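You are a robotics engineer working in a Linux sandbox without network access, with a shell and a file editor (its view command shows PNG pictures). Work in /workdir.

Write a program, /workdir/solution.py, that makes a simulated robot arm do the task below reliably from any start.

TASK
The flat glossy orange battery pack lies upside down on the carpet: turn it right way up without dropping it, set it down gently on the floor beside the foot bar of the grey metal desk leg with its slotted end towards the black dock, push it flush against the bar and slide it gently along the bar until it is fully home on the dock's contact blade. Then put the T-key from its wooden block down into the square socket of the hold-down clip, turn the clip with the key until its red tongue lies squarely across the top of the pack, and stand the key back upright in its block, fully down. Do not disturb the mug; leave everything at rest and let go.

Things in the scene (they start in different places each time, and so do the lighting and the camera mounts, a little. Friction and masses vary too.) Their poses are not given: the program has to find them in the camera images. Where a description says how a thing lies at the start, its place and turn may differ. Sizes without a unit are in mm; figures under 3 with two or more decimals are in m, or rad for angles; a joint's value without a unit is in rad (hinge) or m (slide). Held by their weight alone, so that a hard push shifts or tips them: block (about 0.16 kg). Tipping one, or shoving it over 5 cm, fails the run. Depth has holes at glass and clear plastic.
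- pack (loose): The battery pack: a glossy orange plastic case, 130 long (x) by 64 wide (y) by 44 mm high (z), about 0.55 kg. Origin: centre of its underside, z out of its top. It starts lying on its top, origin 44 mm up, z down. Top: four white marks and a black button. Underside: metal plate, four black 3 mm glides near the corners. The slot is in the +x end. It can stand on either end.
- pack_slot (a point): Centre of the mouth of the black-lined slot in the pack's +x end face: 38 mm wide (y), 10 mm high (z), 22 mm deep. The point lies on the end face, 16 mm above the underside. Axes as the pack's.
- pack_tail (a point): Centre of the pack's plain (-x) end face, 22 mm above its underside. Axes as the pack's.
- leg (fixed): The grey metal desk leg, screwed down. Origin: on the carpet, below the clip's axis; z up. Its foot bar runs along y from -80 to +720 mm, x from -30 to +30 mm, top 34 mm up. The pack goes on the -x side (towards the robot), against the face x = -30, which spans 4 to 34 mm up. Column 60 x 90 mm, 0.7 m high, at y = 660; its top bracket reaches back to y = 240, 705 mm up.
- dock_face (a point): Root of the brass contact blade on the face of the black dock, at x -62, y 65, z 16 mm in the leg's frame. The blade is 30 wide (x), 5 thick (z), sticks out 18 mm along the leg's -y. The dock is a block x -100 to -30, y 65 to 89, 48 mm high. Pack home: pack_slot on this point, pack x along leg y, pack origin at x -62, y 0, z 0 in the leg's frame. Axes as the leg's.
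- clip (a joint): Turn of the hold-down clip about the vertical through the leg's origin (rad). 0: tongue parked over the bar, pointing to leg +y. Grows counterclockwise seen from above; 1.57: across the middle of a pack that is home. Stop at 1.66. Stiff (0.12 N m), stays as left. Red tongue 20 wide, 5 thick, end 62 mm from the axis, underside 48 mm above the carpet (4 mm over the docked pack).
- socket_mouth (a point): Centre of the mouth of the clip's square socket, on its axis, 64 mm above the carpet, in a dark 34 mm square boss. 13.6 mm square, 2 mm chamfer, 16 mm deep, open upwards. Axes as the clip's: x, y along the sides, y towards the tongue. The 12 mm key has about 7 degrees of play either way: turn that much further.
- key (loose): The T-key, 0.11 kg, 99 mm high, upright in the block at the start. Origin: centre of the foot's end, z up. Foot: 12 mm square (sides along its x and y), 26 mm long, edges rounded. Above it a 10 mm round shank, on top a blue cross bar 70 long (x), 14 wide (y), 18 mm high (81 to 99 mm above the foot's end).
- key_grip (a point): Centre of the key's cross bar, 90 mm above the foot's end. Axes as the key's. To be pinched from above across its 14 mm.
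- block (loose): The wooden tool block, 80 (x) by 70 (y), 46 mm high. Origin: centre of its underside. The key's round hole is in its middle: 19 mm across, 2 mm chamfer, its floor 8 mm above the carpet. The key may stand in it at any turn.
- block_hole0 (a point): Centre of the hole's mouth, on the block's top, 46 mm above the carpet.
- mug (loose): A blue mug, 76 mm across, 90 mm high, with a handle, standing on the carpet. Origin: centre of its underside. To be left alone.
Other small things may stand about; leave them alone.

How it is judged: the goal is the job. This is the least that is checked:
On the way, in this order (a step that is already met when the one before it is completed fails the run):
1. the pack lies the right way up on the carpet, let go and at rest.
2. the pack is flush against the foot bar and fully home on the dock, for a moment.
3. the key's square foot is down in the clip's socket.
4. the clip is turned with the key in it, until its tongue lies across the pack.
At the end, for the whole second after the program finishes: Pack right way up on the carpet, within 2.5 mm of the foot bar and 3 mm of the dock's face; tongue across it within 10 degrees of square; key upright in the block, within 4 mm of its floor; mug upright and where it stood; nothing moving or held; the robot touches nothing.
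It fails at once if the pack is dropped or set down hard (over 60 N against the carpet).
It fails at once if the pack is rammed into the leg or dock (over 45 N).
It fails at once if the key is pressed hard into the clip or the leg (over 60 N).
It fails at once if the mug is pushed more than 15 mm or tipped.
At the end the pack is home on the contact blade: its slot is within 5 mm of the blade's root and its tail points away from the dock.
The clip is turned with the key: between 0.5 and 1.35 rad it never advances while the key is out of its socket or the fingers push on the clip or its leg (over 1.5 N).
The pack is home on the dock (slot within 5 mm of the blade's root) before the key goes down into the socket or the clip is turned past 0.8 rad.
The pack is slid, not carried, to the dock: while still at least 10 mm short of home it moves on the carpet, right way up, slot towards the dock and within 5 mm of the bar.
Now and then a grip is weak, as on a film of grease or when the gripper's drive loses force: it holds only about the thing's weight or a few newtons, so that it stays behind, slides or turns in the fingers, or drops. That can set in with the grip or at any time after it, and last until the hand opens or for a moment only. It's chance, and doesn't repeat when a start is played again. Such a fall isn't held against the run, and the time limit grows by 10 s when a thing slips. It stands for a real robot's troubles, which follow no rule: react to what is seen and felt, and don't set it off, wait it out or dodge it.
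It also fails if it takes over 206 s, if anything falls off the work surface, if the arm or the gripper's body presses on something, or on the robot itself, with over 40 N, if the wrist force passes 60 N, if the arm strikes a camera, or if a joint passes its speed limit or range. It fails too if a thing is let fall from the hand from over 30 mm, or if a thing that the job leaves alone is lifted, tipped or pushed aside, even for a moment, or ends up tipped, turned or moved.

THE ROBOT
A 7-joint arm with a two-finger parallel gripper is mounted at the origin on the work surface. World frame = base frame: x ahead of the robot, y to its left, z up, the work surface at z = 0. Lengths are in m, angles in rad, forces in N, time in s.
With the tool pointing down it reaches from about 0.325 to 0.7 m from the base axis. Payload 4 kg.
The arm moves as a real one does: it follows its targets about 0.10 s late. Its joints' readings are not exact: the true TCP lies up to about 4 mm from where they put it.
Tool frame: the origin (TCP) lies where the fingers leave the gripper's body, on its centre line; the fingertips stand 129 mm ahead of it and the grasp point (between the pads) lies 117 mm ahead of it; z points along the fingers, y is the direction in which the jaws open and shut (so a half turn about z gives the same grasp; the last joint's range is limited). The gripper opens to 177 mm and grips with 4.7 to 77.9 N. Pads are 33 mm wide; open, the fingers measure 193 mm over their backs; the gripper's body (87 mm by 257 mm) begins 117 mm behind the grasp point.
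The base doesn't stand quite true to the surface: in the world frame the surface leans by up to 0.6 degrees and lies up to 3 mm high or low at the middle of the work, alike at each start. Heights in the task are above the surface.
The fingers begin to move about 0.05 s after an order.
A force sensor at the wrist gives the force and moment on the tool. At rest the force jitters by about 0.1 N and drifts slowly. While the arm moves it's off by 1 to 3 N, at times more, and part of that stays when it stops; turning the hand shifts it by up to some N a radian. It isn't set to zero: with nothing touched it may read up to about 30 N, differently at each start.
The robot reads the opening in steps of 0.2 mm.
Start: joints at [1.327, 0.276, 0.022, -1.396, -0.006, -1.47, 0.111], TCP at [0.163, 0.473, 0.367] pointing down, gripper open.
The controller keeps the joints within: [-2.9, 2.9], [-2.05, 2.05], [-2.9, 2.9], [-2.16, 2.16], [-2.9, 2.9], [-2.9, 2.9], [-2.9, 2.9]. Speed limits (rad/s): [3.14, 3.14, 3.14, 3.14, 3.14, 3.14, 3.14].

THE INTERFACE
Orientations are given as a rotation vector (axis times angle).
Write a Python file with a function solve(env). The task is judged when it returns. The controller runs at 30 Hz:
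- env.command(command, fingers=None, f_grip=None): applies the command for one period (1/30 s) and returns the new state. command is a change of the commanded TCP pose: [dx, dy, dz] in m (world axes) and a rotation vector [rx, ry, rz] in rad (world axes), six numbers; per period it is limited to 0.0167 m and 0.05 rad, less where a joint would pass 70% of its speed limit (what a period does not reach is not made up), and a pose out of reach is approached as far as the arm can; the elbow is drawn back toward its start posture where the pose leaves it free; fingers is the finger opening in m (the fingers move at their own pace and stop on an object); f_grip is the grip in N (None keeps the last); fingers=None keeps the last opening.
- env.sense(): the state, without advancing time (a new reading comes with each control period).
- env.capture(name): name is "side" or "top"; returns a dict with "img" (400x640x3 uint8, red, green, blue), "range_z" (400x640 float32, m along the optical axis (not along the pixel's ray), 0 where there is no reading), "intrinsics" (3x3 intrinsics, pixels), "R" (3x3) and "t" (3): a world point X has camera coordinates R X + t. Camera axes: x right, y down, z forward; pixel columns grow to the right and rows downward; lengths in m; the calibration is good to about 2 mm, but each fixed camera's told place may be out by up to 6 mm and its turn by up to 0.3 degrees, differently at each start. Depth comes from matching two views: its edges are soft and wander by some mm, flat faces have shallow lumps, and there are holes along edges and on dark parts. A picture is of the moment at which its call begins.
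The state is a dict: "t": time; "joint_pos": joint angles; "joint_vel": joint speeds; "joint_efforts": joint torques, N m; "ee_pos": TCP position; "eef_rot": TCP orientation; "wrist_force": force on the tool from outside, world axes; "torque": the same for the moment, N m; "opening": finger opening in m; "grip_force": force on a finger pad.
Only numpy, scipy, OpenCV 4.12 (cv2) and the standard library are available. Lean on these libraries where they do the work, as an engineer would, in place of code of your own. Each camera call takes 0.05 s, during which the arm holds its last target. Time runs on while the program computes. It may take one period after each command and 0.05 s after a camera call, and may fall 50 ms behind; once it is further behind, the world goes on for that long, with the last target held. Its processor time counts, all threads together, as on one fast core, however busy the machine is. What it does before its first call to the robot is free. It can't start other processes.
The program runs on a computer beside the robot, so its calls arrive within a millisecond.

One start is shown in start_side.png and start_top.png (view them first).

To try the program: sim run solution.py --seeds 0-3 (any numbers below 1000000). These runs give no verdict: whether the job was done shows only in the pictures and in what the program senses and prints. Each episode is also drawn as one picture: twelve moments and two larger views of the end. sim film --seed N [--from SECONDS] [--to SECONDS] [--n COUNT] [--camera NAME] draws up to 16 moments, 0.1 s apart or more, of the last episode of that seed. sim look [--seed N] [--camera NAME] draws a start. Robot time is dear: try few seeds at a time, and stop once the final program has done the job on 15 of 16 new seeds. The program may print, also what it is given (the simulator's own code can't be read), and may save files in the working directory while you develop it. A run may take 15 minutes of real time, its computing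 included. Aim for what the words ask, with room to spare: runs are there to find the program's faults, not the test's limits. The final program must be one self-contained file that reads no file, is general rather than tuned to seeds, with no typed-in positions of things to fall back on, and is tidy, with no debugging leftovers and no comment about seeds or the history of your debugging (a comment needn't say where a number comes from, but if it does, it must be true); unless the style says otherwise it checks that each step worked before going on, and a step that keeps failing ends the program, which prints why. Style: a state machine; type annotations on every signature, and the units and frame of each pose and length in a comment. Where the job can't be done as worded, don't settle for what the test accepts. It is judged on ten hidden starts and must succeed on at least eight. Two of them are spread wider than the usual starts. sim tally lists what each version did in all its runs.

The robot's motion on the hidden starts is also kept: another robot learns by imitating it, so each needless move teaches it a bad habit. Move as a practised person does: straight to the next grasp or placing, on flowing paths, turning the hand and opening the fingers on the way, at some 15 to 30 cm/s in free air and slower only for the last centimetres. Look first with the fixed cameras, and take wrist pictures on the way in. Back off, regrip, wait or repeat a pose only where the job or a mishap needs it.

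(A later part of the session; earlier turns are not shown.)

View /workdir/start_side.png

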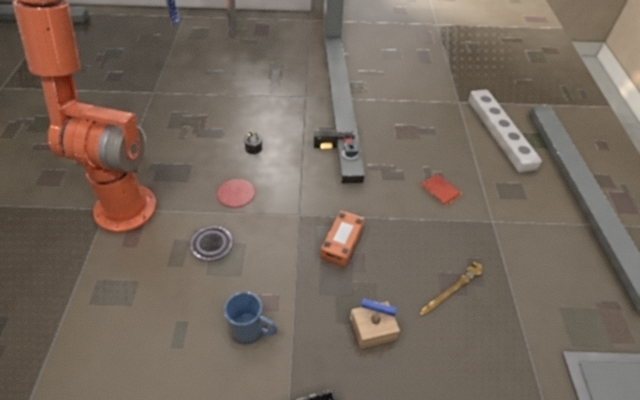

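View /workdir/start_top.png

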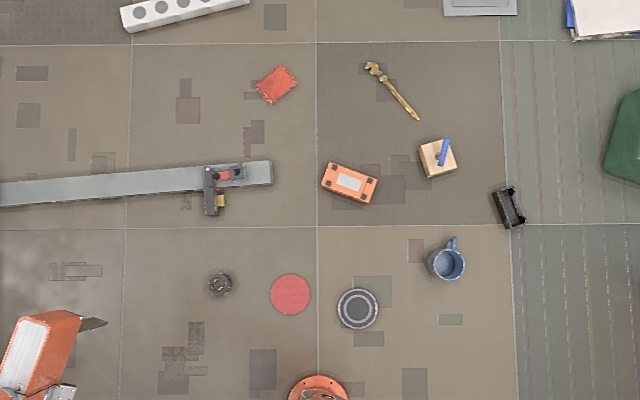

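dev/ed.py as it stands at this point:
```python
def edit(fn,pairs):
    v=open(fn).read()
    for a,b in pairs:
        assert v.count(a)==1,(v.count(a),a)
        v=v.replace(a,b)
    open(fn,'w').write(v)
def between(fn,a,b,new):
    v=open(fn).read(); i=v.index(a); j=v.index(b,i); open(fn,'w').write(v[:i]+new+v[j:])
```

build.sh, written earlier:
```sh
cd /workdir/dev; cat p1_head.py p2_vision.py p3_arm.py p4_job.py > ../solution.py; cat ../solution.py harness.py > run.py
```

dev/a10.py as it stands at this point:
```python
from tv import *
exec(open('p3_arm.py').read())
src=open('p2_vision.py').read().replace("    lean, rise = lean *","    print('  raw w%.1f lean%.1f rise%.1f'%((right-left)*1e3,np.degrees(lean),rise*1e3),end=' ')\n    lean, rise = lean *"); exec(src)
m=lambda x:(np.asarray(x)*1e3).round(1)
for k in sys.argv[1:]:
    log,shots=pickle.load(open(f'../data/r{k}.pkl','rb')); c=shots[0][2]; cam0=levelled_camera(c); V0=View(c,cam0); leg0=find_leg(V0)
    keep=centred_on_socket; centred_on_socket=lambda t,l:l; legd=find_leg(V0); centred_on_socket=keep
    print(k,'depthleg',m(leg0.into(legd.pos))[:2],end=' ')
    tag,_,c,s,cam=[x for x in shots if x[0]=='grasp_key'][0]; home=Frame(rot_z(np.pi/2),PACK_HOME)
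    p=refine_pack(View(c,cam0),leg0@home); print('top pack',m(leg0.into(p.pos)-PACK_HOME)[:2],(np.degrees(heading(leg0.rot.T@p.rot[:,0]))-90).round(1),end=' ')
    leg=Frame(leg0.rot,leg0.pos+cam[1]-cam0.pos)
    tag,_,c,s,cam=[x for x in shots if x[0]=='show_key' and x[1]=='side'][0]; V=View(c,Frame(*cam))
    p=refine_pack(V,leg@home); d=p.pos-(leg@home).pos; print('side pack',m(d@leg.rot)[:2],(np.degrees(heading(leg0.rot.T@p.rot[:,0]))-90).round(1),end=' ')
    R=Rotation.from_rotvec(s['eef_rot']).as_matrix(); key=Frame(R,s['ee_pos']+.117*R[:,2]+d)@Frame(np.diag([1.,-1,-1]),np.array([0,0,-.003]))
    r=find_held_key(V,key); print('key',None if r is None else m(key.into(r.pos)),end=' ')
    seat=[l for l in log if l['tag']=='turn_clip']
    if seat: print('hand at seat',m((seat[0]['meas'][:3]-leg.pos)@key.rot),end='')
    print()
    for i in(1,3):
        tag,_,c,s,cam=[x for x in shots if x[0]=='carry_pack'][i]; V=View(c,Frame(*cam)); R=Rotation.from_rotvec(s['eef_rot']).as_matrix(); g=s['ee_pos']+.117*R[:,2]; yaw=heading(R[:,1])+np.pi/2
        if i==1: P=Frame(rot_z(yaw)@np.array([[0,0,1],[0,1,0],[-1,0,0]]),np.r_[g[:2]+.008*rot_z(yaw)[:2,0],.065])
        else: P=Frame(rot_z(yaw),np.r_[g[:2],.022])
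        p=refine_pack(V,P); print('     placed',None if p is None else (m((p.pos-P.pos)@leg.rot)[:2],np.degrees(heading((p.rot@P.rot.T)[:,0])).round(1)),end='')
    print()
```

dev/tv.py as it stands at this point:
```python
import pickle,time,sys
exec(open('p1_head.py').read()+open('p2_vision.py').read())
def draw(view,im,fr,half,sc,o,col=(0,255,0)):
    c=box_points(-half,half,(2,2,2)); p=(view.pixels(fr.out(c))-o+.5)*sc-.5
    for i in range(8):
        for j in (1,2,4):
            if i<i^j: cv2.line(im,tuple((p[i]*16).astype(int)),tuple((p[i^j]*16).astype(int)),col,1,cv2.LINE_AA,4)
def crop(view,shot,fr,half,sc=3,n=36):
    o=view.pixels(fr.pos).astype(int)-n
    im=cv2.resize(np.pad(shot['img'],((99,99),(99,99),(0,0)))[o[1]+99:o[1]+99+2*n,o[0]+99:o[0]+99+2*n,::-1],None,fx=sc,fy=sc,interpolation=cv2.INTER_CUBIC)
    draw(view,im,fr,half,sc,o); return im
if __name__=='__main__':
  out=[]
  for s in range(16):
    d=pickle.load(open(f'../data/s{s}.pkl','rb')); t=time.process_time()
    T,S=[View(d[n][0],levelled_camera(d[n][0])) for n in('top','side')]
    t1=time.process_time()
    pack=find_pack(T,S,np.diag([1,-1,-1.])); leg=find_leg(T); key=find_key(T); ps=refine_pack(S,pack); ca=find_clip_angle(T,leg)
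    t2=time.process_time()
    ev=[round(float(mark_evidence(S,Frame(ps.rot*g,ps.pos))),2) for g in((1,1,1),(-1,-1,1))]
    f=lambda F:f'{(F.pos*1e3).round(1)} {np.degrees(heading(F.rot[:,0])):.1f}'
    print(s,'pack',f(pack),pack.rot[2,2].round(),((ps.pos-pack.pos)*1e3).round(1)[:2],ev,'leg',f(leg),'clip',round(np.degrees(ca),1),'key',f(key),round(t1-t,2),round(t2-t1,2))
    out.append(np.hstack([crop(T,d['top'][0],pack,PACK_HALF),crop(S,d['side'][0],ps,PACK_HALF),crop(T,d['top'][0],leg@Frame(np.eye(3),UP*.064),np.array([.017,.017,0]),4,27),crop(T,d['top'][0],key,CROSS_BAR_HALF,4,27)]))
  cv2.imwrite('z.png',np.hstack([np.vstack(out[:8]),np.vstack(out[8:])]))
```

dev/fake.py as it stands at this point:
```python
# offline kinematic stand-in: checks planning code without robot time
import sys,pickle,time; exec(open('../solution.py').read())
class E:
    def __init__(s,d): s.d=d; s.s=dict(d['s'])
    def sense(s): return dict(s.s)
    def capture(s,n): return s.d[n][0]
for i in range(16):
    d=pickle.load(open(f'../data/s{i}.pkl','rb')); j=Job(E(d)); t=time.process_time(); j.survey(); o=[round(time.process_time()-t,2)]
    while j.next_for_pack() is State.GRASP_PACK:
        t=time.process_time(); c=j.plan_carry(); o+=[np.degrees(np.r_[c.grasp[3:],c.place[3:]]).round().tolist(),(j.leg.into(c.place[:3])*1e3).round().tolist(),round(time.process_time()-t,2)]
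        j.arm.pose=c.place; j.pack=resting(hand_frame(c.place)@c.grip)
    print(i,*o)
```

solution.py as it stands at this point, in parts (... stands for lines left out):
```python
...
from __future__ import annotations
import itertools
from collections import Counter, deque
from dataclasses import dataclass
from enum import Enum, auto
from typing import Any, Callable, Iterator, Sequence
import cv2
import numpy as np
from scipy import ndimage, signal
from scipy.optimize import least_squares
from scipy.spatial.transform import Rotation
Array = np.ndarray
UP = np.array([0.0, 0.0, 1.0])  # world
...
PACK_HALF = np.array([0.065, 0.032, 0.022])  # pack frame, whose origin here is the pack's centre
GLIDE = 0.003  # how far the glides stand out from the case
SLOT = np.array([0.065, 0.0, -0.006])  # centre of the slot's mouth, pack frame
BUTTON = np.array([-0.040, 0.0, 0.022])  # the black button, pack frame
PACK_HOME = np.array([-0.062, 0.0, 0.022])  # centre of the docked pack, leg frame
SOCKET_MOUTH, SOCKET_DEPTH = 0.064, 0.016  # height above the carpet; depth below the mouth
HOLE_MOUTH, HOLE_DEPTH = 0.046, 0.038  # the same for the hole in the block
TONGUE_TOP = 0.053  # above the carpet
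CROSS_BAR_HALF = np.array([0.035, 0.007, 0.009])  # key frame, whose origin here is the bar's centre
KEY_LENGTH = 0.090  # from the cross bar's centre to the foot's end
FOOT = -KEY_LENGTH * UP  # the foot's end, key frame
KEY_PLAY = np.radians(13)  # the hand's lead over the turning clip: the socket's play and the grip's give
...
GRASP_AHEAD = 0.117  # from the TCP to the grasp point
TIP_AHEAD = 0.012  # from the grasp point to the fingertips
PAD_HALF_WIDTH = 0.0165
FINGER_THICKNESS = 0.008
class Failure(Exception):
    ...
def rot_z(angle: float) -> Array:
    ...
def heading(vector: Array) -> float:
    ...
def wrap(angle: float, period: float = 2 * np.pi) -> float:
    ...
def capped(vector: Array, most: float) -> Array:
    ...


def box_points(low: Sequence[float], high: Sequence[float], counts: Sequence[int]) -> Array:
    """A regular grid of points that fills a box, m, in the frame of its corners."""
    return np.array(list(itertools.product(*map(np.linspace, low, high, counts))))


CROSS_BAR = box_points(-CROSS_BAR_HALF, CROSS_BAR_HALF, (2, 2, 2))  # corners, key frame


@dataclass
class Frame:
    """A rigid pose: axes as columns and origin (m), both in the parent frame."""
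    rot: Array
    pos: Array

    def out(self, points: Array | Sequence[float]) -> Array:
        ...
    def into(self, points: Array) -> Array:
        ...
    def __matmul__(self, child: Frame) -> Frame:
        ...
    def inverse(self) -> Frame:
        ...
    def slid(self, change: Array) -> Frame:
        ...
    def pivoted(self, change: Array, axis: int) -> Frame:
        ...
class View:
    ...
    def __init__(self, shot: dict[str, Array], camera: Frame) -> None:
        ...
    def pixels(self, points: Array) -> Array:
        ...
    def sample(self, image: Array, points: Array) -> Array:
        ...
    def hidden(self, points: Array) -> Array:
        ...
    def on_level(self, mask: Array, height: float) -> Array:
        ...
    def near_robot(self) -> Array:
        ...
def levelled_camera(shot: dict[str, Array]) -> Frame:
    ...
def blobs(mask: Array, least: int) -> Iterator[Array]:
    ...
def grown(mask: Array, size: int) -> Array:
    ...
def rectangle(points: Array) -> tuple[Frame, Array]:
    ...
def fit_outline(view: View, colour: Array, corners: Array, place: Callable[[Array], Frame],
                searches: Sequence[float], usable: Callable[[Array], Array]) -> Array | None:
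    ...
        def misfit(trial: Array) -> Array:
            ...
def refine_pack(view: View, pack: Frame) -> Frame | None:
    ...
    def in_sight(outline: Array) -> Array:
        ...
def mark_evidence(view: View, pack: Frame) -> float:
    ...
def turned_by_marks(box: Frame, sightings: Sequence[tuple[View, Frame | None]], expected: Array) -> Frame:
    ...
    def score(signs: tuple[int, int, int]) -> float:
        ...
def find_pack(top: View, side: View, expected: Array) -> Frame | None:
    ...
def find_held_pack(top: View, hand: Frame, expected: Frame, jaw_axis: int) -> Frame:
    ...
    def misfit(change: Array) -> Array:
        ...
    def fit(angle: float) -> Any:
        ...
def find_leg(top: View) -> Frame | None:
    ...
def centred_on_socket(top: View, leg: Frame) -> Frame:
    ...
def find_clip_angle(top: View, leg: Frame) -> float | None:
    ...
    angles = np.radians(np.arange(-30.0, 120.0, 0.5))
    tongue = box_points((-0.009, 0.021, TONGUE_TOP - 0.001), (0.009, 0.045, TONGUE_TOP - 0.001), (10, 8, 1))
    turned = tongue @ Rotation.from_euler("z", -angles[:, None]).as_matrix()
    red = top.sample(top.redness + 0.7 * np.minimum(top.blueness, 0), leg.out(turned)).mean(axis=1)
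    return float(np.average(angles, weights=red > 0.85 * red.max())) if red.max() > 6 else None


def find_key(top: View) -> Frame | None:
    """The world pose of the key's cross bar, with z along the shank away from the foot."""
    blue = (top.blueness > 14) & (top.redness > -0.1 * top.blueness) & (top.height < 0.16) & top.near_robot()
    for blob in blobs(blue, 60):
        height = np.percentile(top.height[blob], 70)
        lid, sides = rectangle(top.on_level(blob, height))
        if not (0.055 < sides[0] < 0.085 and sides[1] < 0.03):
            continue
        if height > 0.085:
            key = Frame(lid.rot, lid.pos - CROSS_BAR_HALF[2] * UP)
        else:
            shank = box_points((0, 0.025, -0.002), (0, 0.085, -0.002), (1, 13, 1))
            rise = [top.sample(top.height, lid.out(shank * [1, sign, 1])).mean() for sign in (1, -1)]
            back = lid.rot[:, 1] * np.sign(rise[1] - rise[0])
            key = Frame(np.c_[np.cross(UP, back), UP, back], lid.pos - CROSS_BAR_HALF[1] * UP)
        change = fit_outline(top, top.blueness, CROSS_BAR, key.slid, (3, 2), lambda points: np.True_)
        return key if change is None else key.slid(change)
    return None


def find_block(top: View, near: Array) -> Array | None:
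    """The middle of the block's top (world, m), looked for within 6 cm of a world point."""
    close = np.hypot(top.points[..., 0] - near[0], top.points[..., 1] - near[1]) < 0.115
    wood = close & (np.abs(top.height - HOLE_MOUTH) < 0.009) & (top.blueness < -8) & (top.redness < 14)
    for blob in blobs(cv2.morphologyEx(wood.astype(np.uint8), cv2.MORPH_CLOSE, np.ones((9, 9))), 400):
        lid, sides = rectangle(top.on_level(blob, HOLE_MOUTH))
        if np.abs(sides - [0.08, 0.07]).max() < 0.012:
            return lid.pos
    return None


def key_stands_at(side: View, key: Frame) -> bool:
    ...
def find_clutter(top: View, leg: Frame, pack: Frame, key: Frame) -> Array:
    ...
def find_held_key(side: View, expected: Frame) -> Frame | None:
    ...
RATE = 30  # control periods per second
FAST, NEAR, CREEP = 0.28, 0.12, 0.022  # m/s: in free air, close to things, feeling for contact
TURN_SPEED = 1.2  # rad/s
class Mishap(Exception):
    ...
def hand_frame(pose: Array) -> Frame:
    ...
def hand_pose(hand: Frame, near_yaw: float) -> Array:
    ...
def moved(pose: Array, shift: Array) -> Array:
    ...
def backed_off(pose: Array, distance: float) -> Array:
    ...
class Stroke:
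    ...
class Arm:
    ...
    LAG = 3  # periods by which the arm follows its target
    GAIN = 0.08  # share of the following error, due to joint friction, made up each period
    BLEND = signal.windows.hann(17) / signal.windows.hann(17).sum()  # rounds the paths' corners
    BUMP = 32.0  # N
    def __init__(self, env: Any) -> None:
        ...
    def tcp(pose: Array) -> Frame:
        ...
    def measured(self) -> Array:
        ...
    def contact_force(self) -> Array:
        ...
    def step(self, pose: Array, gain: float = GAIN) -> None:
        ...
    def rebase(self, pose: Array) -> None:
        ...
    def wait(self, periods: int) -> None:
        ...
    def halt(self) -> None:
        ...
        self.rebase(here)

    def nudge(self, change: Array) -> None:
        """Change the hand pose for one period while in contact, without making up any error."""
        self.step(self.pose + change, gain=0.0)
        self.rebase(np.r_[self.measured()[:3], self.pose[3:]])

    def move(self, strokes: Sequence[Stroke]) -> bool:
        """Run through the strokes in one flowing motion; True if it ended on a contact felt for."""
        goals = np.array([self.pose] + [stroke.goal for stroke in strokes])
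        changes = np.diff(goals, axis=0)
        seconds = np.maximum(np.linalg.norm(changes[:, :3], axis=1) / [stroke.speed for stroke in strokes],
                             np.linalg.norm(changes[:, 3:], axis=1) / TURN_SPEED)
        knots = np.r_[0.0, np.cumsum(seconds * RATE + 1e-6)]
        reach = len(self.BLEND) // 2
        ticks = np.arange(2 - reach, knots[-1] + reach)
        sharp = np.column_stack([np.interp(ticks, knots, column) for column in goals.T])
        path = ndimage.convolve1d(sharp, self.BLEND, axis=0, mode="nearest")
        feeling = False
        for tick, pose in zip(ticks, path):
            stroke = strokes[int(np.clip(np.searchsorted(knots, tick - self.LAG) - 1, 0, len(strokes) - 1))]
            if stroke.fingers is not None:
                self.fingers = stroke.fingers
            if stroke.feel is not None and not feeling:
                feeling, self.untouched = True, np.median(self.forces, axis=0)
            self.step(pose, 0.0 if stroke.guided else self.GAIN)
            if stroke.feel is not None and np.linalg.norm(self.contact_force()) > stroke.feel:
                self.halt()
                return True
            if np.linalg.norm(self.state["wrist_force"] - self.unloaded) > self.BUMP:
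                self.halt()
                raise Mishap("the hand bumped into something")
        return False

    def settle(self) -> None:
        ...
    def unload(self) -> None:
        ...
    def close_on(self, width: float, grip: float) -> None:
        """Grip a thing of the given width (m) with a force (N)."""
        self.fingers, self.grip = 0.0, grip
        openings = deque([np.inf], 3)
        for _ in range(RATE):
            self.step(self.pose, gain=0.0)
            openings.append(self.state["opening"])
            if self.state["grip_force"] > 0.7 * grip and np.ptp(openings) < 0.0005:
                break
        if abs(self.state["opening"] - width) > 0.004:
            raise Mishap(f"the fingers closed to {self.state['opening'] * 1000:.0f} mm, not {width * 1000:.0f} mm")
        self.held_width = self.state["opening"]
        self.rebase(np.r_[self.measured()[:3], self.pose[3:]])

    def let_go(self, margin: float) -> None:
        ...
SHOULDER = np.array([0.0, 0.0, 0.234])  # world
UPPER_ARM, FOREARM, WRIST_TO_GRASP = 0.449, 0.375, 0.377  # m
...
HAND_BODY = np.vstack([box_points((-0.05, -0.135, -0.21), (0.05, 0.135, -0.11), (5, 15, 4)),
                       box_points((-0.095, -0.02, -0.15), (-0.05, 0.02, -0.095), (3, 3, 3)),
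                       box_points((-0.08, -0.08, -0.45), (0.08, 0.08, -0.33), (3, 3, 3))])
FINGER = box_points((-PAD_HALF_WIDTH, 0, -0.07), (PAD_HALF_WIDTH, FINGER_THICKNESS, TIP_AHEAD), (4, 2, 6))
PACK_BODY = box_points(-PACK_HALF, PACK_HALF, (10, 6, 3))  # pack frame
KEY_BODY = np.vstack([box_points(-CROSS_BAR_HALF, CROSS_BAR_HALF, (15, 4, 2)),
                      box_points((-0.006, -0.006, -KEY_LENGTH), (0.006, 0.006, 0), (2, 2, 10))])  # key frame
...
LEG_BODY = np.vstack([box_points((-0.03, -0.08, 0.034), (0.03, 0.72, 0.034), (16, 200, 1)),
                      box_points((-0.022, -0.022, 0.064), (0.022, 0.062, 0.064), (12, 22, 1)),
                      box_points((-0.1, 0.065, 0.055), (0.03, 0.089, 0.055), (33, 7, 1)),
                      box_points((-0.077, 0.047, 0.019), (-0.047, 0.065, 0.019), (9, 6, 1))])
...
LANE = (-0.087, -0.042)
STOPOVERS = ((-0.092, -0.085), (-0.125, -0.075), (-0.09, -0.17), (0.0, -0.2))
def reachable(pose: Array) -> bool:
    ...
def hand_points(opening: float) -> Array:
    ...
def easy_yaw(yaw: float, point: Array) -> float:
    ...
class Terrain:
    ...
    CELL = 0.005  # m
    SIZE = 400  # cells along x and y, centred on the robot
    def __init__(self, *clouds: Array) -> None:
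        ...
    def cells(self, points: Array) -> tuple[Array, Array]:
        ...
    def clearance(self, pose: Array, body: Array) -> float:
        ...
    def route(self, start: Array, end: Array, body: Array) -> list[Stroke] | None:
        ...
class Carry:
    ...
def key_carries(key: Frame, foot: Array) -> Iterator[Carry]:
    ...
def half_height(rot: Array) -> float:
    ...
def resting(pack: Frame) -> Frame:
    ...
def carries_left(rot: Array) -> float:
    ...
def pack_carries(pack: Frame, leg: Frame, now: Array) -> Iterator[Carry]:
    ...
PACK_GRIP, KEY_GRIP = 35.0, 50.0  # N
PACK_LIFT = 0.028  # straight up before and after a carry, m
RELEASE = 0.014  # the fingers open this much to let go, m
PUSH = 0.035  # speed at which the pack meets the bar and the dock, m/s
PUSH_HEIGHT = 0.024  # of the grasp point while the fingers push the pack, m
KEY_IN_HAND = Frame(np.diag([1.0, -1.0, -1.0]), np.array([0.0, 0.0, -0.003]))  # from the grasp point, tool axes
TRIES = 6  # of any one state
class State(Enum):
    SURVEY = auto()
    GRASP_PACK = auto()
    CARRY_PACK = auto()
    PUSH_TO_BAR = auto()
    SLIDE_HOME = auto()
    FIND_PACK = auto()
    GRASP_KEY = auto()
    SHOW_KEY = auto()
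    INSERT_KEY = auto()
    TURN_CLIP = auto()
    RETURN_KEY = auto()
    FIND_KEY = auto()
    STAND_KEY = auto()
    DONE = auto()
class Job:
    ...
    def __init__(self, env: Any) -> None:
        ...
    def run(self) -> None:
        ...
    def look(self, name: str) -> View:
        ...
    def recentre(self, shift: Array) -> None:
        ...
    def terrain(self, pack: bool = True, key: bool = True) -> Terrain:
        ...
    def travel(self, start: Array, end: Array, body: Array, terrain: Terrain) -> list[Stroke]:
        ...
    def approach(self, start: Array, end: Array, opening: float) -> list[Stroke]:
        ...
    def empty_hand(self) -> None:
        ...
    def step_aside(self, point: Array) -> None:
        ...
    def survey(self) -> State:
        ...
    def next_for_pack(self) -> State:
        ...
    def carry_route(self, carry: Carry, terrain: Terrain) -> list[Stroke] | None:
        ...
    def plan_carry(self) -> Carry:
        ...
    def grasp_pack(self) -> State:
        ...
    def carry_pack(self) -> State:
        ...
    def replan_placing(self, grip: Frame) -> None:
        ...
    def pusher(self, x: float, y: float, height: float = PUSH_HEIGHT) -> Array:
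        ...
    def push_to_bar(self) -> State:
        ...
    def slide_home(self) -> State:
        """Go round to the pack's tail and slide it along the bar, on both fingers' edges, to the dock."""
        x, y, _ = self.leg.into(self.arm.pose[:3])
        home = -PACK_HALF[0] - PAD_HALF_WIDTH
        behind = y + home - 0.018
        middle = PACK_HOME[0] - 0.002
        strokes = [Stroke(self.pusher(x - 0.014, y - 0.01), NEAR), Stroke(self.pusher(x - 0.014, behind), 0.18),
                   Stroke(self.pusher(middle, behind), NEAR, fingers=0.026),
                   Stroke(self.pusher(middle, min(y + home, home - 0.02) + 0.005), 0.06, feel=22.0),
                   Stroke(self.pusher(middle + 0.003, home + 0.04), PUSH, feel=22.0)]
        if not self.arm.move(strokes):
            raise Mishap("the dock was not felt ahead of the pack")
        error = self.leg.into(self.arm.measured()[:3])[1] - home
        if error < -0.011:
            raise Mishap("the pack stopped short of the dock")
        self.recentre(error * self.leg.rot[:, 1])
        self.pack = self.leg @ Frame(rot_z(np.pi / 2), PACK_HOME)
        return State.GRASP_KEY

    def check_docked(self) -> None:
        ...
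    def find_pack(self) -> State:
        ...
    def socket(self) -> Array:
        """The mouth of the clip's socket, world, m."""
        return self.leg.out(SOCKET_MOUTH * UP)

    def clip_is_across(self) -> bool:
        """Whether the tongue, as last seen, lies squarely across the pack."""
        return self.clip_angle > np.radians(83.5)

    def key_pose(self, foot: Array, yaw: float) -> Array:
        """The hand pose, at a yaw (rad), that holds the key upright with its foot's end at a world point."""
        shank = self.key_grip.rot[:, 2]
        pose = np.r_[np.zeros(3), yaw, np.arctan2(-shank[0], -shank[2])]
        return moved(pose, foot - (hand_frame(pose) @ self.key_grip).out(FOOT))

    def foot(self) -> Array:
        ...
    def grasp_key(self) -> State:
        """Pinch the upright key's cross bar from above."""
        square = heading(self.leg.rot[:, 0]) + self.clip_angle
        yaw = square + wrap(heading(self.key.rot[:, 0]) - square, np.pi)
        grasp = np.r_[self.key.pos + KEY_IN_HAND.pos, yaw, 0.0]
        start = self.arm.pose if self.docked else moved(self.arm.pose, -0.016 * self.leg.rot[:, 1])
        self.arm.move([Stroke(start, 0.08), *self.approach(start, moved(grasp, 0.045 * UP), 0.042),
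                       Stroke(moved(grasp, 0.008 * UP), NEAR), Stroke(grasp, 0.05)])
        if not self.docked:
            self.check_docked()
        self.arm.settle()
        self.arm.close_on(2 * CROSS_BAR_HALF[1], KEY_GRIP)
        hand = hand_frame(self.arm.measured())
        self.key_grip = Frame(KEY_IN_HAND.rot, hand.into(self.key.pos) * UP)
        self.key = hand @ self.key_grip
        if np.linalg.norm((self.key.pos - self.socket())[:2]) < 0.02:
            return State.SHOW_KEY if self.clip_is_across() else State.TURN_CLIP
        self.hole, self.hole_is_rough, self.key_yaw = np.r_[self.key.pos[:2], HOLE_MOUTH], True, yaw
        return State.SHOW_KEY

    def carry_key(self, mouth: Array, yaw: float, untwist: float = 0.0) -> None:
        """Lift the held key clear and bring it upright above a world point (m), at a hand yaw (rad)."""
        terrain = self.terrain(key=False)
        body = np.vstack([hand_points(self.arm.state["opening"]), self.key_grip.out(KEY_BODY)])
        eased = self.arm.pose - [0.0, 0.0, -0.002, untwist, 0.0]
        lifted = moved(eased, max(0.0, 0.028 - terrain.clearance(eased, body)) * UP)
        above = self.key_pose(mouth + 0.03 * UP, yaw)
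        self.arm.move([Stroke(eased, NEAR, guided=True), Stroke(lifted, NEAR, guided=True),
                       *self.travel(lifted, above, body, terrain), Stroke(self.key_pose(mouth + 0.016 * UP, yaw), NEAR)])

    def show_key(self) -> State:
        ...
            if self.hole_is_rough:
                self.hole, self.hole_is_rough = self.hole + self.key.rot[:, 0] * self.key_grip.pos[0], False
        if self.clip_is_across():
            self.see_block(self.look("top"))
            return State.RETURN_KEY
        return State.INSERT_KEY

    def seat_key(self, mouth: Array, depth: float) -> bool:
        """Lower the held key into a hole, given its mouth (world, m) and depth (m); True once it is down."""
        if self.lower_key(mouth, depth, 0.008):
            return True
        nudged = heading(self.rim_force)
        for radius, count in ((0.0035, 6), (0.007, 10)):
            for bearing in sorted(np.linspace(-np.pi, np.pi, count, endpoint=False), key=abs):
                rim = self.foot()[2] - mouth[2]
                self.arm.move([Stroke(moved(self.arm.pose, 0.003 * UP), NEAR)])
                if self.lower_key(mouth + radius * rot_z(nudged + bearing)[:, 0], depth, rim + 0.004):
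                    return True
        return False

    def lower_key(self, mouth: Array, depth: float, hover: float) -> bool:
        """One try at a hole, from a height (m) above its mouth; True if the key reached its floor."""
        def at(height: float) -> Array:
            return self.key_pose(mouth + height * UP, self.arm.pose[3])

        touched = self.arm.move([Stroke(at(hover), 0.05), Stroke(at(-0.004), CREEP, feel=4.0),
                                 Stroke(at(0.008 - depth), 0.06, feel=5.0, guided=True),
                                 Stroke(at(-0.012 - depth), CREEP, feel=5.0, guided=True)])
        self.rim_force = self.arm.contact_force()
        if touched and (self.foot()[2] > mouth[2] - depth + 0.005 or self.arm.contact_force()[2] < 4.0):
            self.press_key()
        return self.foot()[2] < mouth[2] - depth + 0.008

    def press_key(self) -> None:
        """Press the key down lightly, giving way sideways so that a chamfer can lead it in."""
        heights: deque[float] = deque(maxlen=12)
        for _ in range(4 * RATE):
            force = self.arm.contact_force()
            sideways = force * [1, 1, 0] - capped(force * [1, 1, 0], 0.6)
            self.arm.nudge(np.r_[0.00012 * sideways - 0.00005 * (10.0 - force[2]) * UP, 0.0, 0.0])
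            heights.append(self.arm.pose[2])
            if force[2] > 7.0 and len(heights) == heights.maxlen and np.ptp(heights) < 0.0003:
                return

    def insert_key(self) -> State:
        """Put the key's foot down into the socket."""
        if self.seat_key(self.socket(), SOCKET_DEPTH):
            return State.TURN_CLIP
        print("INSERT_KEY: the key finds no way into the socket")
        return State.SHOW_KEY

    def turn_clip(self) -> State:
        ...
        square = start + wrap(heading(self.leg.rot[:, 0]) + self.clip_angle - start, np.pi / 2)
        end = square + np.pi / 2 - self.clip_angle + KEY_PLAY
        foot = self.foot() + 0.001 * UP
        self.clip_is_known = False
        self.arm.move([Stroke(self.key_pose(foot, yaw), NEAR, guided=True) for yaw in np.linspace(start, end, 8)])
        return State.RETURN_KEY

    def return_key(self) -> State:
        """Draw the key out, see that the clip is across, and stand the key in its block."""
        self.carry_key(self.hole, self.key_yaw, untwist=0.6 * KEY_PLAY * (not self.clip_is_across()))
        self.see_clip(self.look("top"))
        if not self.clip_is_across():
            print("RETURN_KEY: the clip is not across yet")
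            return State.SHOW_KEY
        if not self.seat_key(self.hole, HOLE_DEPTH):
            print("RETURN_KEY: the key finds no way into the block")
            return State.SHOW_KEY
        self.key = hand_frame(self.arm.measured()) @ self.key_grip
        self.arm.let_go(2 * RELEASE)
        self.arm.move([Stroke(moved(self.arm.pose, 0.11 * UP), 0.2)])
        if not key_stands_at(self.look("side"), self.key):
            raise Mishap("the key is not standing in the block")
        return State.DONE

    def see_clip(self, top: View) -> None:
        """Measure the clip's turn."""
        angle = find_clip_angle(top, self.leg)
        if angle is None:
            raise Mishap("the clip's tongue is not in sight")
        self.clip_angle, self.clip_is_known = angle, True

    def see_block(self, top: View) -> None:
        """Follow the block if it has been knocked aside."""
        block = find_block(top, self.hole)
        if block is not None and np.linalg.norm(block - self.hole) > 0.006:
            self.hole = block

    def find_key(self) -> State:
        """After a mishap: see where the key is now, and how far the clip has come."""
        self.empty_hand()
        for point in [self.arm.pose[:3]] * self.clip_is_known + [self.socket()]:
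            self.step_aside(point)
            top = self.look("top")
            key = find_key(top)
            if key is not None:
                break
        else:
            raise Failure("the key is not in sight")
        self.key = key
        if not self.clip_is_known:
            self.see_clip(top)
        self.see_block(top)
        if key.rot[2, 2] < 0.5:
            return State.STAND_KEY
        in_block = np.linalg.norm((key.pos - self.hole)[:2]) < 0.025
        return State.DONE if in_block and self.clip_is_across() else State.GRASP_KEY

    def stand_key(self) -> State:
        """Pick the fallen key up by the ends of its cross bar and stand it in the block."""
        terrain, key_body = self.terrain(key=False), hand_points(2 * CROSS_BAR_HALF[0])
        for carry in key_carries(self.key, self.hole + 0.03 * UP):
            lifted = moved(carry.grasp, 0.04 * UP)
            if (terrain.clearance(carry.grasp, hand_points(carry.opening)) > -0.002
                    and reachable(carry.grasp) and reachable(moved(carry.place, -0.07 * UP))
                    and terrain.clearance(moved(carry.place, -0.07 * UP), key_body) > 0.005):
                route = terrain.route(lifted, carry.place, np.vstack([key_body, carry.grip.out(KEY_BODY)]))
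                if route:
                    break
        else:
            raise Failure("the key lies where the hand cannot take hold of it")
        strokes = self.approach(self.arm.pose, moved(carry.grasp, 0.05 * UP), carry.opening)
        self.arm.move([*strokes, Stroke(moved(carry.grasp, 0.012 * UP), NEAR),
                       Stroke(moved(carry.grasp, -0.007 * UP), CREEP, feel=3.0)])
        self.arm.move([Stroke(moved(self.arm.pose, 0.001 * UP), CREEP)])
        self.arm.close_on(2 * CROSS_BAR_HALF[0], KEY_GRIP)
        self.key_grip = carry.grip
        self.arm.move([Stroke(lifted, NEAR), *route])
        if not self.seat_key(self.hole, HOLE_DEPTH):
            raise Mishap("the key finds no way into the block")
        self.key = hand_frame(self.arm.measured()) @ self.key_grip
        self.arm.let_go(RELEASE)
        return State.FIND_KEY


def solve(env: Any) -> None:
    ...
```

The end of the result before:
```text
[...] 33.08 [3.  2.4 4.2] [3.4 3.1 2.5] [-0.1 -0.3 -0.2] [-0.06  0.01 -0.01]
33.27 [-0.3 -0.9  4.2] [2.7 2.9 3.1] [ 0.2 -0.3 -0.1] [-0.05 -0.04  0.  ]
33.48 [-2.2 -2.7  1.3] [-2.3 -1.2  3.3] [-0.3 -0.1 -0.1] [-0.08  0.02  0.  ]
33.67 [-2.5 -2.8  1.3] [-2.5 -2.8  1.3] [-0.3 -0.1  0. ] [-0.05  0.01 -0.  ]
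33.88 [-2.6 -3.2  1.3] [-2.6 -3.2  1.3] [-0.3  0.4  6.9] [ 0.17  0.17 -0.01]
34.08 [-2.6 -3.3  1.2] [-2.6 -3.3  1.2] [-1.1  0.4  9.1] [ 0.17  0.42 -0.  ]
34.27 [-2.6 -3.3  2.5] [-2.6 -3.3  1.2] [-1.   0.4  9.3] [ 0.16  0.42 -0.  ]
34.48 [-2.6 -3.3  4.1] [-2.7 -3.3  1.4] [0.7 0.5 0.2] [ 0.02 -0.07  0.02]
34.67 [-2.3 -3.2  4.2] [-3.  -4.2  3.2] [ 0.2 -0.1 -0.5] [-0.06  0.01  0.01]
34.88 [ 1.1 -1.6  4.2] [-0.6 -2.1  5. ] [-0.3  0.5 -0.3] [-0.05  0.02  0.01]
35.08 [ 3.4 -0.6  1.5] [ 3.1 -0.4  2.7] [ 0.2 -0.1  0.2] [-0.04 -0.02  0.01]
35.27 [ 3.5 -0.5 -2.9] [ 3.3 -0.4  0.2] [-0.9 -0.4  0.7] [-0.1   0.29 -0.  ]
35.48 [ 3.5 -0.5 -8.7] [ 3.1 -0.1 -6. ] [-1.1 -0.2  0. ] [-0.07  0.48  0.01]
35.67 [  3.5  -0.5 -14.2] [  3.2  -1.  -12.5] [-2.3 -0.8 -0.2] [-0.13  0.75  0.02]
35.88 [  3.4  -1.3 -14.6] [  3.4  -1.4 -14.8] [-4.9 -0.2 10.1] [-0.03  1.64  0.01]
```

```bash
cd /workdir/dev; python3 - <<'E'
from ed import *
between('p2_vision.py','def find_key(','def find_block','''def find_key(top: View) -> Frame | None:
    """The world pose of the key, standing or lying, from its blue cross bar."""
    blue = (top.blueness > 14) & (top.redness > -0.1 * top.blueness) & (top.height < 0.17) & top.near_robot()
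    for blob in blobs(blue, 60):
        height = np.percentile(top.height[blob], 85)
        lid, sides = rectangle(top.on_level(blob, height))
        if not (0.055 < sides[0] < 0.085 and sides[1] < 0.03):
            continue
        face = box_points(-CROSS_BAR_HALF * [1, 1, 0], CROSS_BAR_HALF * [1, 1, 0], (2, 2, 1))
        change = fit_outline(top, top.blueness, face, lid.slid, (3, 2), lambda outline: np.True_)
        lid = lid if change is None else lid.slid(change)
        if height > 0.085:
            return Frame(lid.rot, lid.pos - CROSS_BAR_HALF[2] * UP)
        shank = box_points((0, 0.025, -0.002), (0, 0.085, -0.002), (1, 13, 1))
        rise = [top.sample(top.height, lid.out(shank * [1, sign, 1])).mean() for sign in (1, -1)]
        back = lid.rot[:, 1] * np.sign(rise[1] - rise[0])
        return Frame(np.c_[np.cross(UP, back), UP, back], lid.pos - CROSS_BAR_HALF[1] * UP)
    return None


''')
edit('p1_head.py',[("CROSS_BAR = box_points(-CROSS_BAR_HALF, CROSS_BAR_HALF, (2, 2, 2))  # corners, key frame\n\n\n","")])
edit('p3_arm.py',[("""    def move(self, strokes: Sequence[Stroke]) -> bool:
        \"\"\"Run through the strokes in one flowing motion; True if it ended on a contact felt for.\"\"\"""","""    def move(self, strokes: Sequence[Stroke], tare: bool = True) -> bool:
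        \"\"\"Run through the strokes in one flowing motion; True if it ended on a contact felt for.

        With `tare`, the force is taken as zero where the feeling begins.
        \"\"\""""),
("        feeling = False\n",""),("""is not None and not feeling:
                feeling, self.untouched = True, np.median""","""is not None and tare:
                tare, self.untouched = False, np.median"""),
('self.state["grip_force"] > 0.7 * grip and np.ptp','self.state["grip_force"] > 0.0 and np.ptp')])
between('p4_job.py','        if np.linalg.norm((self.key.pos - self.socket())','    def carry_key','''        if self.key_is_in(self.socket(), SOCKET_DEPTH):
            return State.RETURN_KEY if self.clip_is_across() else State.TURN_CLIP
        if self.key_is_in(self.hole, HOLE_DEPTH):
            self.hole, self.hole_is_rough, self.key_yaw = np.r_[self.key.pos[:2], HOLE_MOUTH], True, yaw
        return State.SHOW_KEY

''')
between('p4_job.py','    def seat_key','    def press_key','''    def seat_key(self, mouth: Array, depth: float) -> bool:
        """Lower the held key into a hole, given its mouth (world, m) and depth (m); True once it is down.

        If it lands on the rim, try around that spot, first where the rim pushed it.
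        """
        def lower(lead_in: list[Stroke], aim: Array) -> bool:
            def at(height: float) -> Array:
                return self.key_pose(aim + height * UP, self.arm.pose[3])

            strokes = [Stroke(at(-0.004), CREEP, feel=4.0), Stroke(at(0.008 - depth), 0.06, feel=5.0, guided=True),
                       Stroke(at(-0.012 - depth), CREEP, feel=5.0, guided=True)]
            if not self.arm.move([*(lead_in or [Stroke(at(0.008), 0.05, feel=4.0)]), *strokes], tare=not lead_in):
                self.arm.let_go(RELEASE)
                raise Mishap("the key has come to rest, but slid up between the fingers")
            return self.foot()[2] < mouth[2] - depth + 0.005 and self.arm.contact_force()[2] > 3.5

        if lower([], mouth):
            return True
        pushed = heading(self.arm.contact_force())
        rings = [(radius, bearing) for radius, count in ((0.0035, 6), (0.007, 10))
                 for bearing in sorted(np.linspace(-np.pi, np.pi, count, endpoint=False), key=abs)]
        for radius, bearing in rings:
            self.press_key()
            if self.foot()[2] < mouth[2] - 0.45 * depth:
                return True
            aim = mouth + radius * rot_z(pushed + bearing)[:, 0]
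            raised = moved(self.arm.pose, 0.006 * UP)
            over = np.r_[self.key_pose(aim, raised[3])[:2], raised[2:]]
            if lower([Stroke(raised, 0.05), Stroke(over, 0.03)], aim):
                return True
        return False

''')
between('p4_job.py','    def return_key','    def see_clip','''    def return_key(self) -> State:
        """Draw the key out and stand it in its block; start afresh from there if the clip is not across."""
        self.carry_key(self.hole, self.key_yaw, untwist=0.0 if self.clip_is_known else 0.6 * KEY_PLAY)
        if not self.clip_is_known:
            self.see_clip(self.look("top"))
        if not self.seat_key(self.hole, HOLE_DEPTH):
            print("RETURN_KEY: the key finds no way into the block")
            return State.SHOW_KEY
        self.release_key()
        if not self.clip_is_across():
            print("RETURN_KEY: the clip is not across yet")
            return State.GRASP_KEY
        self.arm.move([Stroke(moved(self.arm.pose, 0.11 * UP), 0.2)])
        if not key_stands_at(self.look("side"), self.key):
            raise Mishap("the key is not standing in the block")
        return State.DONE

    def release_key(self) -> None:
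        """Let go of the key that stands on the floor of the block's hole."""
        self.key = Frame(rot_z(self.arm.pose[3]), np.r_[self.foot()[:2], HOLE_MOUTH - HOLE_DEPTH + KEY_LENGTH])
        self.arm.let_go(RELEASE)

''')
edit('p4_job.py',[("""        print("INSERT_KEY: the key finds no way into the socket")
        return State.SHOW_KEY""","""        print("INSERT_KEY: the key finds no way into the socket")
        return State.RETURN_KEY"""),
("""        self.key = hand_frame(self.arm.measured()) @ self.key_grip
        self.arm.let_go(RELEASE)
        return State.FIND_KEY""","""        self.release_key()
        return State.FIND_KEY"""),
("""        in_block = np.linalg.norm((key.pos - self.hole)[:2]) < 0.025
        return State.DONE if in_block and self.clip_is_across() else State.GRASP_KEY
""","""        if self.key_is_in(self.socket(), SOCKET_DEPTH):
            key.pos = self.socket() - SOCKET_DEPTH * UP - FOOT
        elif self.key_is_in(self.hole, HOLE_DEPTH) and self.clip_is_across():
            return State.DONE
        return State.GRASP_KEY
"""),
("    def key_pose(",'''    def key_is_in(self, mouth: Array, depth: float) -> bool:
        """Whether the key, as last seen, stands on the floor of a hole with this mouth (world, m) and depth (m)."""
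        apart = self.key.out(FOOT) - (mouth - depth * UP)
        return bool(np.linalg.norm(apart[:2]) < 0.012 and abs(apart[2]) < 0.007)

    def key_pose('''),
("""home - 0.02) + 0.005), 0.06, feel=22.0),""","""home - 0.02) + 0.005), 0.06, feel=15.0),"""),("home + 0.04), PUSH, feel=22.0)","home + 0.035), PUSH, feel=15.0)"),
("-0.016 * self.leg.rot[:, 1])","-0.012 * self.leg.rot[:, 1])"),
])
E
sh build.sh; python3 - <<'E'
import pickle,glob; exec(open('../solution.py').read())
D=[]
for i in range(16):
    c=pickle.load(open(f'../data/s{i}.pkl','rb'))['top'][0]; V=View(c,levelled_camera(c)); k=find_key(V); b=find_block(V,k.pos); D.append(np.r_[(k.pos-b)[:2],k.pos[2]]*1e3); print(i,(k.pos*1e3).round(1),D[-1].round(1))
print(np.mean(D,0),np.std(D,0))
E
```

```text
0 [ 622.5 -272.8   96.8] [-0.2 -2.1 96.8]
1 [ 588.3 -293.4   96.4] [ 1.1 -0.2 96.4]
2 [ 613.8 -284.2   96.1] [ 0.6 -0.9 96.1]
3 [ 580.2 -306.2   97.1] [-0.5 -1.7 97.1]
4 [ 602.2 -306.3   95.9] [ 0.9 -2.2 95.9]
5 [ 575.3 -304.7   97. ] [ 2.6 -1.6 97. ]
6 [ 627.6 -292.2   97.9] [ 0.9  0.1 97.9]
7 [ 590.1 -277.2   95.7] [ 0.  -0.9 95.7]
8 [ 622.  -307.7   97. ] [-0.3 -2.3 97. ]
9 [ 619.1 -270.6   97.3] [ 0.4 -1.9 97.3]
10 [ 601.7 -320.1   97.2] [ 1.8 -1.6 97.2]
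11 [ 576.7 -273.5   97.3] [ 0.5 -0.4 97.3]
12 [ 594.  -310.5   96.3] [ 0.7 -0.9 96.3]
13 [ 583.6 -269.1   97. ] [ 1.  -2.1 97. ]
14 [ 608.4 -290.9   95.6] [ 2.1 -3.5 95.6]
15 [ 605.7 -316.2   96.8] [ 0.3 -2.4 96.8]
[ 0.75275468 -1.54597831 96.70908152] [0.82528081 0.90490789 0.63915846]
```

```bash
cd /workdir/dev; cat > hook.py <<'E'
_S={'n':0,'last':'','t0':0,'done':False,'w':None}
def _HOOK(e,f,g):
    tag,nth,delay,dur,gap=_CASE; t=e.job.arm.state['t']
    if e.tag!=_S['last']:
        _S['last']=e.tag
        if e.tag==tag:
            _S['n']+=1
            if _S['n']==nth: _S['t0']=t+delay; _S['w']=e.job.arm.state['opening']
    if _S['w'] is not None and not _S['done'] and t>_S['t0']:
        if t>_S['t0']+dur or f>0: _S['done']=True
        elif gap is None: return f,4.7
        else: return _S['w']+gap,g
    return f,g
E
mk(){ (cat run.py; echo "_CASE=$2"; cat hook.py) > t$1.py; }
mk A "('carry_pack',1,1.2,.5,.003)"; mk B "('carry_pack',2,1.1,.5,.003)"; mk C "('show_key',1,1.6,.5,.003)"; mk D "('return_key',1,0,1.,.003)"
cd ..; for p in A:13 B:14 C:15 D:16; do sim run dev/t${p%:*}.py --seeds ${p#*:} > dev/o${p%:*}.log & done; wait; cat dev/o[A-D].log
```

```text
seed 13: ran (17.57 s, 0.27 s of it while the program computed)
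  peaks (forces smoothed over 0.04 s; joint_speed as a share of its limit): {'wrist_N': 53.63, 'joint_speed': 0.47}
  printed:
    CARRY_PACK: the grip was lost
    GRASP_PACK: the hand bumped into something
    GRASP_PACK: the hand bumped into something
    GRASP_PACK: the hand bumped into something
    GRASP_PACK: the hand bumped into something
    GRASP_PACK: the hand bumped into something
    GRASP_PACK: the hand bumped into something
    Given up: FIND_PACK keeps failing
    id 288022 | survey@0.0 clip=2.2 rc[-4.4,-2.8] | grasp_pack@0.2 plan[85,35,86,-55][-92.0,-93.0] | carry_pack@4.0 | find_pack@5.8 | grasp_pack@6.3 plan[89,-35,86,55][-92.0,-77.0] | find_pack@7.5 | grasp_pack@8.2 plan[90,-35,86,55][-92.0,-77.0] | find_pack@9.3 | grasp_pack@9.9 plan[88,-35,86,55][-92.0,-77.0] | find_pack@11.0 | grasp_pack@11.7 plan[88,-35,86,55][-92.0,-77.0] | find_pack@12.8 | grasp_pack@13.4 plan[87,-35,86,55][-92.0,-77.0] | find_pack@14.5 | grasp_pack@15.1 plan[87,-35,86,55][-92.0,-77.0]
seed 13 drawn, picture: /workdir/pics/film_40_13.png
1 run
seed 14: ran (40.11 s, 0.28 s of it while the program computed)
  peaks (forces smoothed over 0.04 s; joint_speed as a share of its limit): {'wrist_N': 16.58, 'joint_speed': 0.46}
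  printed:
    CARRY_PACK: the grip was lost
    id 547402 | survey@0.0 clip=7.5 rc[0.9,-3.6] | grasp_pack@0.2 plan[67,35,96,-55][-92.0,-93.0] | carry_pack@4.7 held[-0.0,0.1,-3.9],0.0d rc[1.7,-5.0] | grasp_pack@8.1 plan[96,55,96,-35][-87.0,-42.0] | carry_pack@10.9 | find_pack@12.7 | push_to_bar@15.8 rc[1.8,0.2] | slide_home@18.8 rc[-0.1,0.6] | grasp_key@22.6 pack[-1.6,-0.8],0.1d | show_key@26.4 pack[-2.4,-0.1],-0.4d key[-3.0,0.0,-0.0],-0.0d | insert_key@29.4 seat[-0.2,-0.1,-14.3] F[-0.8,-0.1,5.5] | turn_clip@30.8 free13.6 tzmin-0.16 Fmax12 | return_key@32.7 clip=89.8 seat[0.0,-0.3,-38.1] F[-0.3,1.0,5.6] | DONE
seed 14 drawn, picture: /workdir/pics/film_39_14.png
1 run
seed 15: ran (60.46 s, 0.26 s of it while the program computed)
  peaks (forces smoothed over 0.04 s; joint_speed as a share of its limit): {'wrist_N': 17.27, 'joint_speed': 0.63}
  printed:
    SHOW_KEY: the grip was lost
    id 292570 | survey@0.0 clip=5.3 rc[-0.8,-1.4] | grasp_pack@0.2 plan[114,45,83,-45][-92.0,-93.0] | carry_pack@4.4 held[0.8,5.5,-3.8],0.0d rc[0.7,-4.6] | grasp_pack@7.8 plan[83,55,83,-35][-87.0,-42.0] | carry_pack@10.4 held[0.0,0.0,2.7],0.0d rc[1.5,-0.1] | push_to_bar@14.1 rc[0.3,-0.0] | slide_home@16.7 rc[0.1,0.6] | grasp_key@19.8 pack[-0.9,-0.2],0.3d | show_key@23.4 | find_key@25.6 | stand_key@28.4 press(z40.3 F[0.4,0.8,9.4] d[0.6,0.5,-0.0]) press(z40.8 F[0.4,0.3,5.9] d[1.0,1.8,0.1]) seat[-1.7,2.7,-43.1] F[0.5,0.9,7.6] | find_key@39.5 | grasp_key@43.0 | show_key@46.2 pack[0.4,0.1],-0.2d key[-0.8,-0.0,-0.0],0.0d | insert_key@49.4 seat[-0.3,-0.2,-15.1] F[-1.0,0.3,10.2] | turn_clip@50.9 free13.7 tzmin-0.15 Fmax13 | return_key@52.8 clip=88.0 seat[0.1,-0.2,-39.2] F[-0.1,1.8,13.5] | DONE
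seed 15 drawn, picture: /workdir/pics/film_41_15.png
1 run
seed 16: ran (44.43 s, 0.26 s of it while the program computed)
  peaks (forces smoothed over 0.04 s; joint_speed as a share of its limit): {'wrist_N': 18.57, 'joint_speed': 0.6}
  printed:
    RETURN_KEY: the grip was lost
    id 180028 | survey@0.0 clip=14.0 rc[2.0,0.7] | grasp_pack@0.2 plan[123,35,87,-55][-92.0,-93.0] | carry_pack@4.0 held[-0.1,-1.6,3.0],0.0d rc[-0.4,1.6] | grasp_pack@7.5 plan[87,55,87,-35][-87.0,-42.0] | carry_pack@10.3 held[0.0,0.0,1.9],0.0d rc[1.4,-1.0] | push_to_bar@14.0 rc[0.8,-0.0] | slide_home@16.6 rc[0.0,1.0] | grasp_key@19.7 pack[-0.0,-0.7],-0.1d | show_key@23.2 pack[-1.1,0.1],-0.0d key[-2.5,-0.0,-0.0],0.0d | insert_key@26.4 seat[0.0,-0.5,-14.2] F[-0.6,0.7,10.1] | turn_clip@27.9 free13.6 tzmin-0.18 Fmax14 | return_key@29.7 | find_key@30.8 clip=88.7 | grasp_key@34.0 | return_key@36.9 seat[0.2,0.1,-40.1] F[0.0,1.0,10.5] | DONE
seed 16 drawn, picture: /workdir/pics/film_42_16.png
1 run
```

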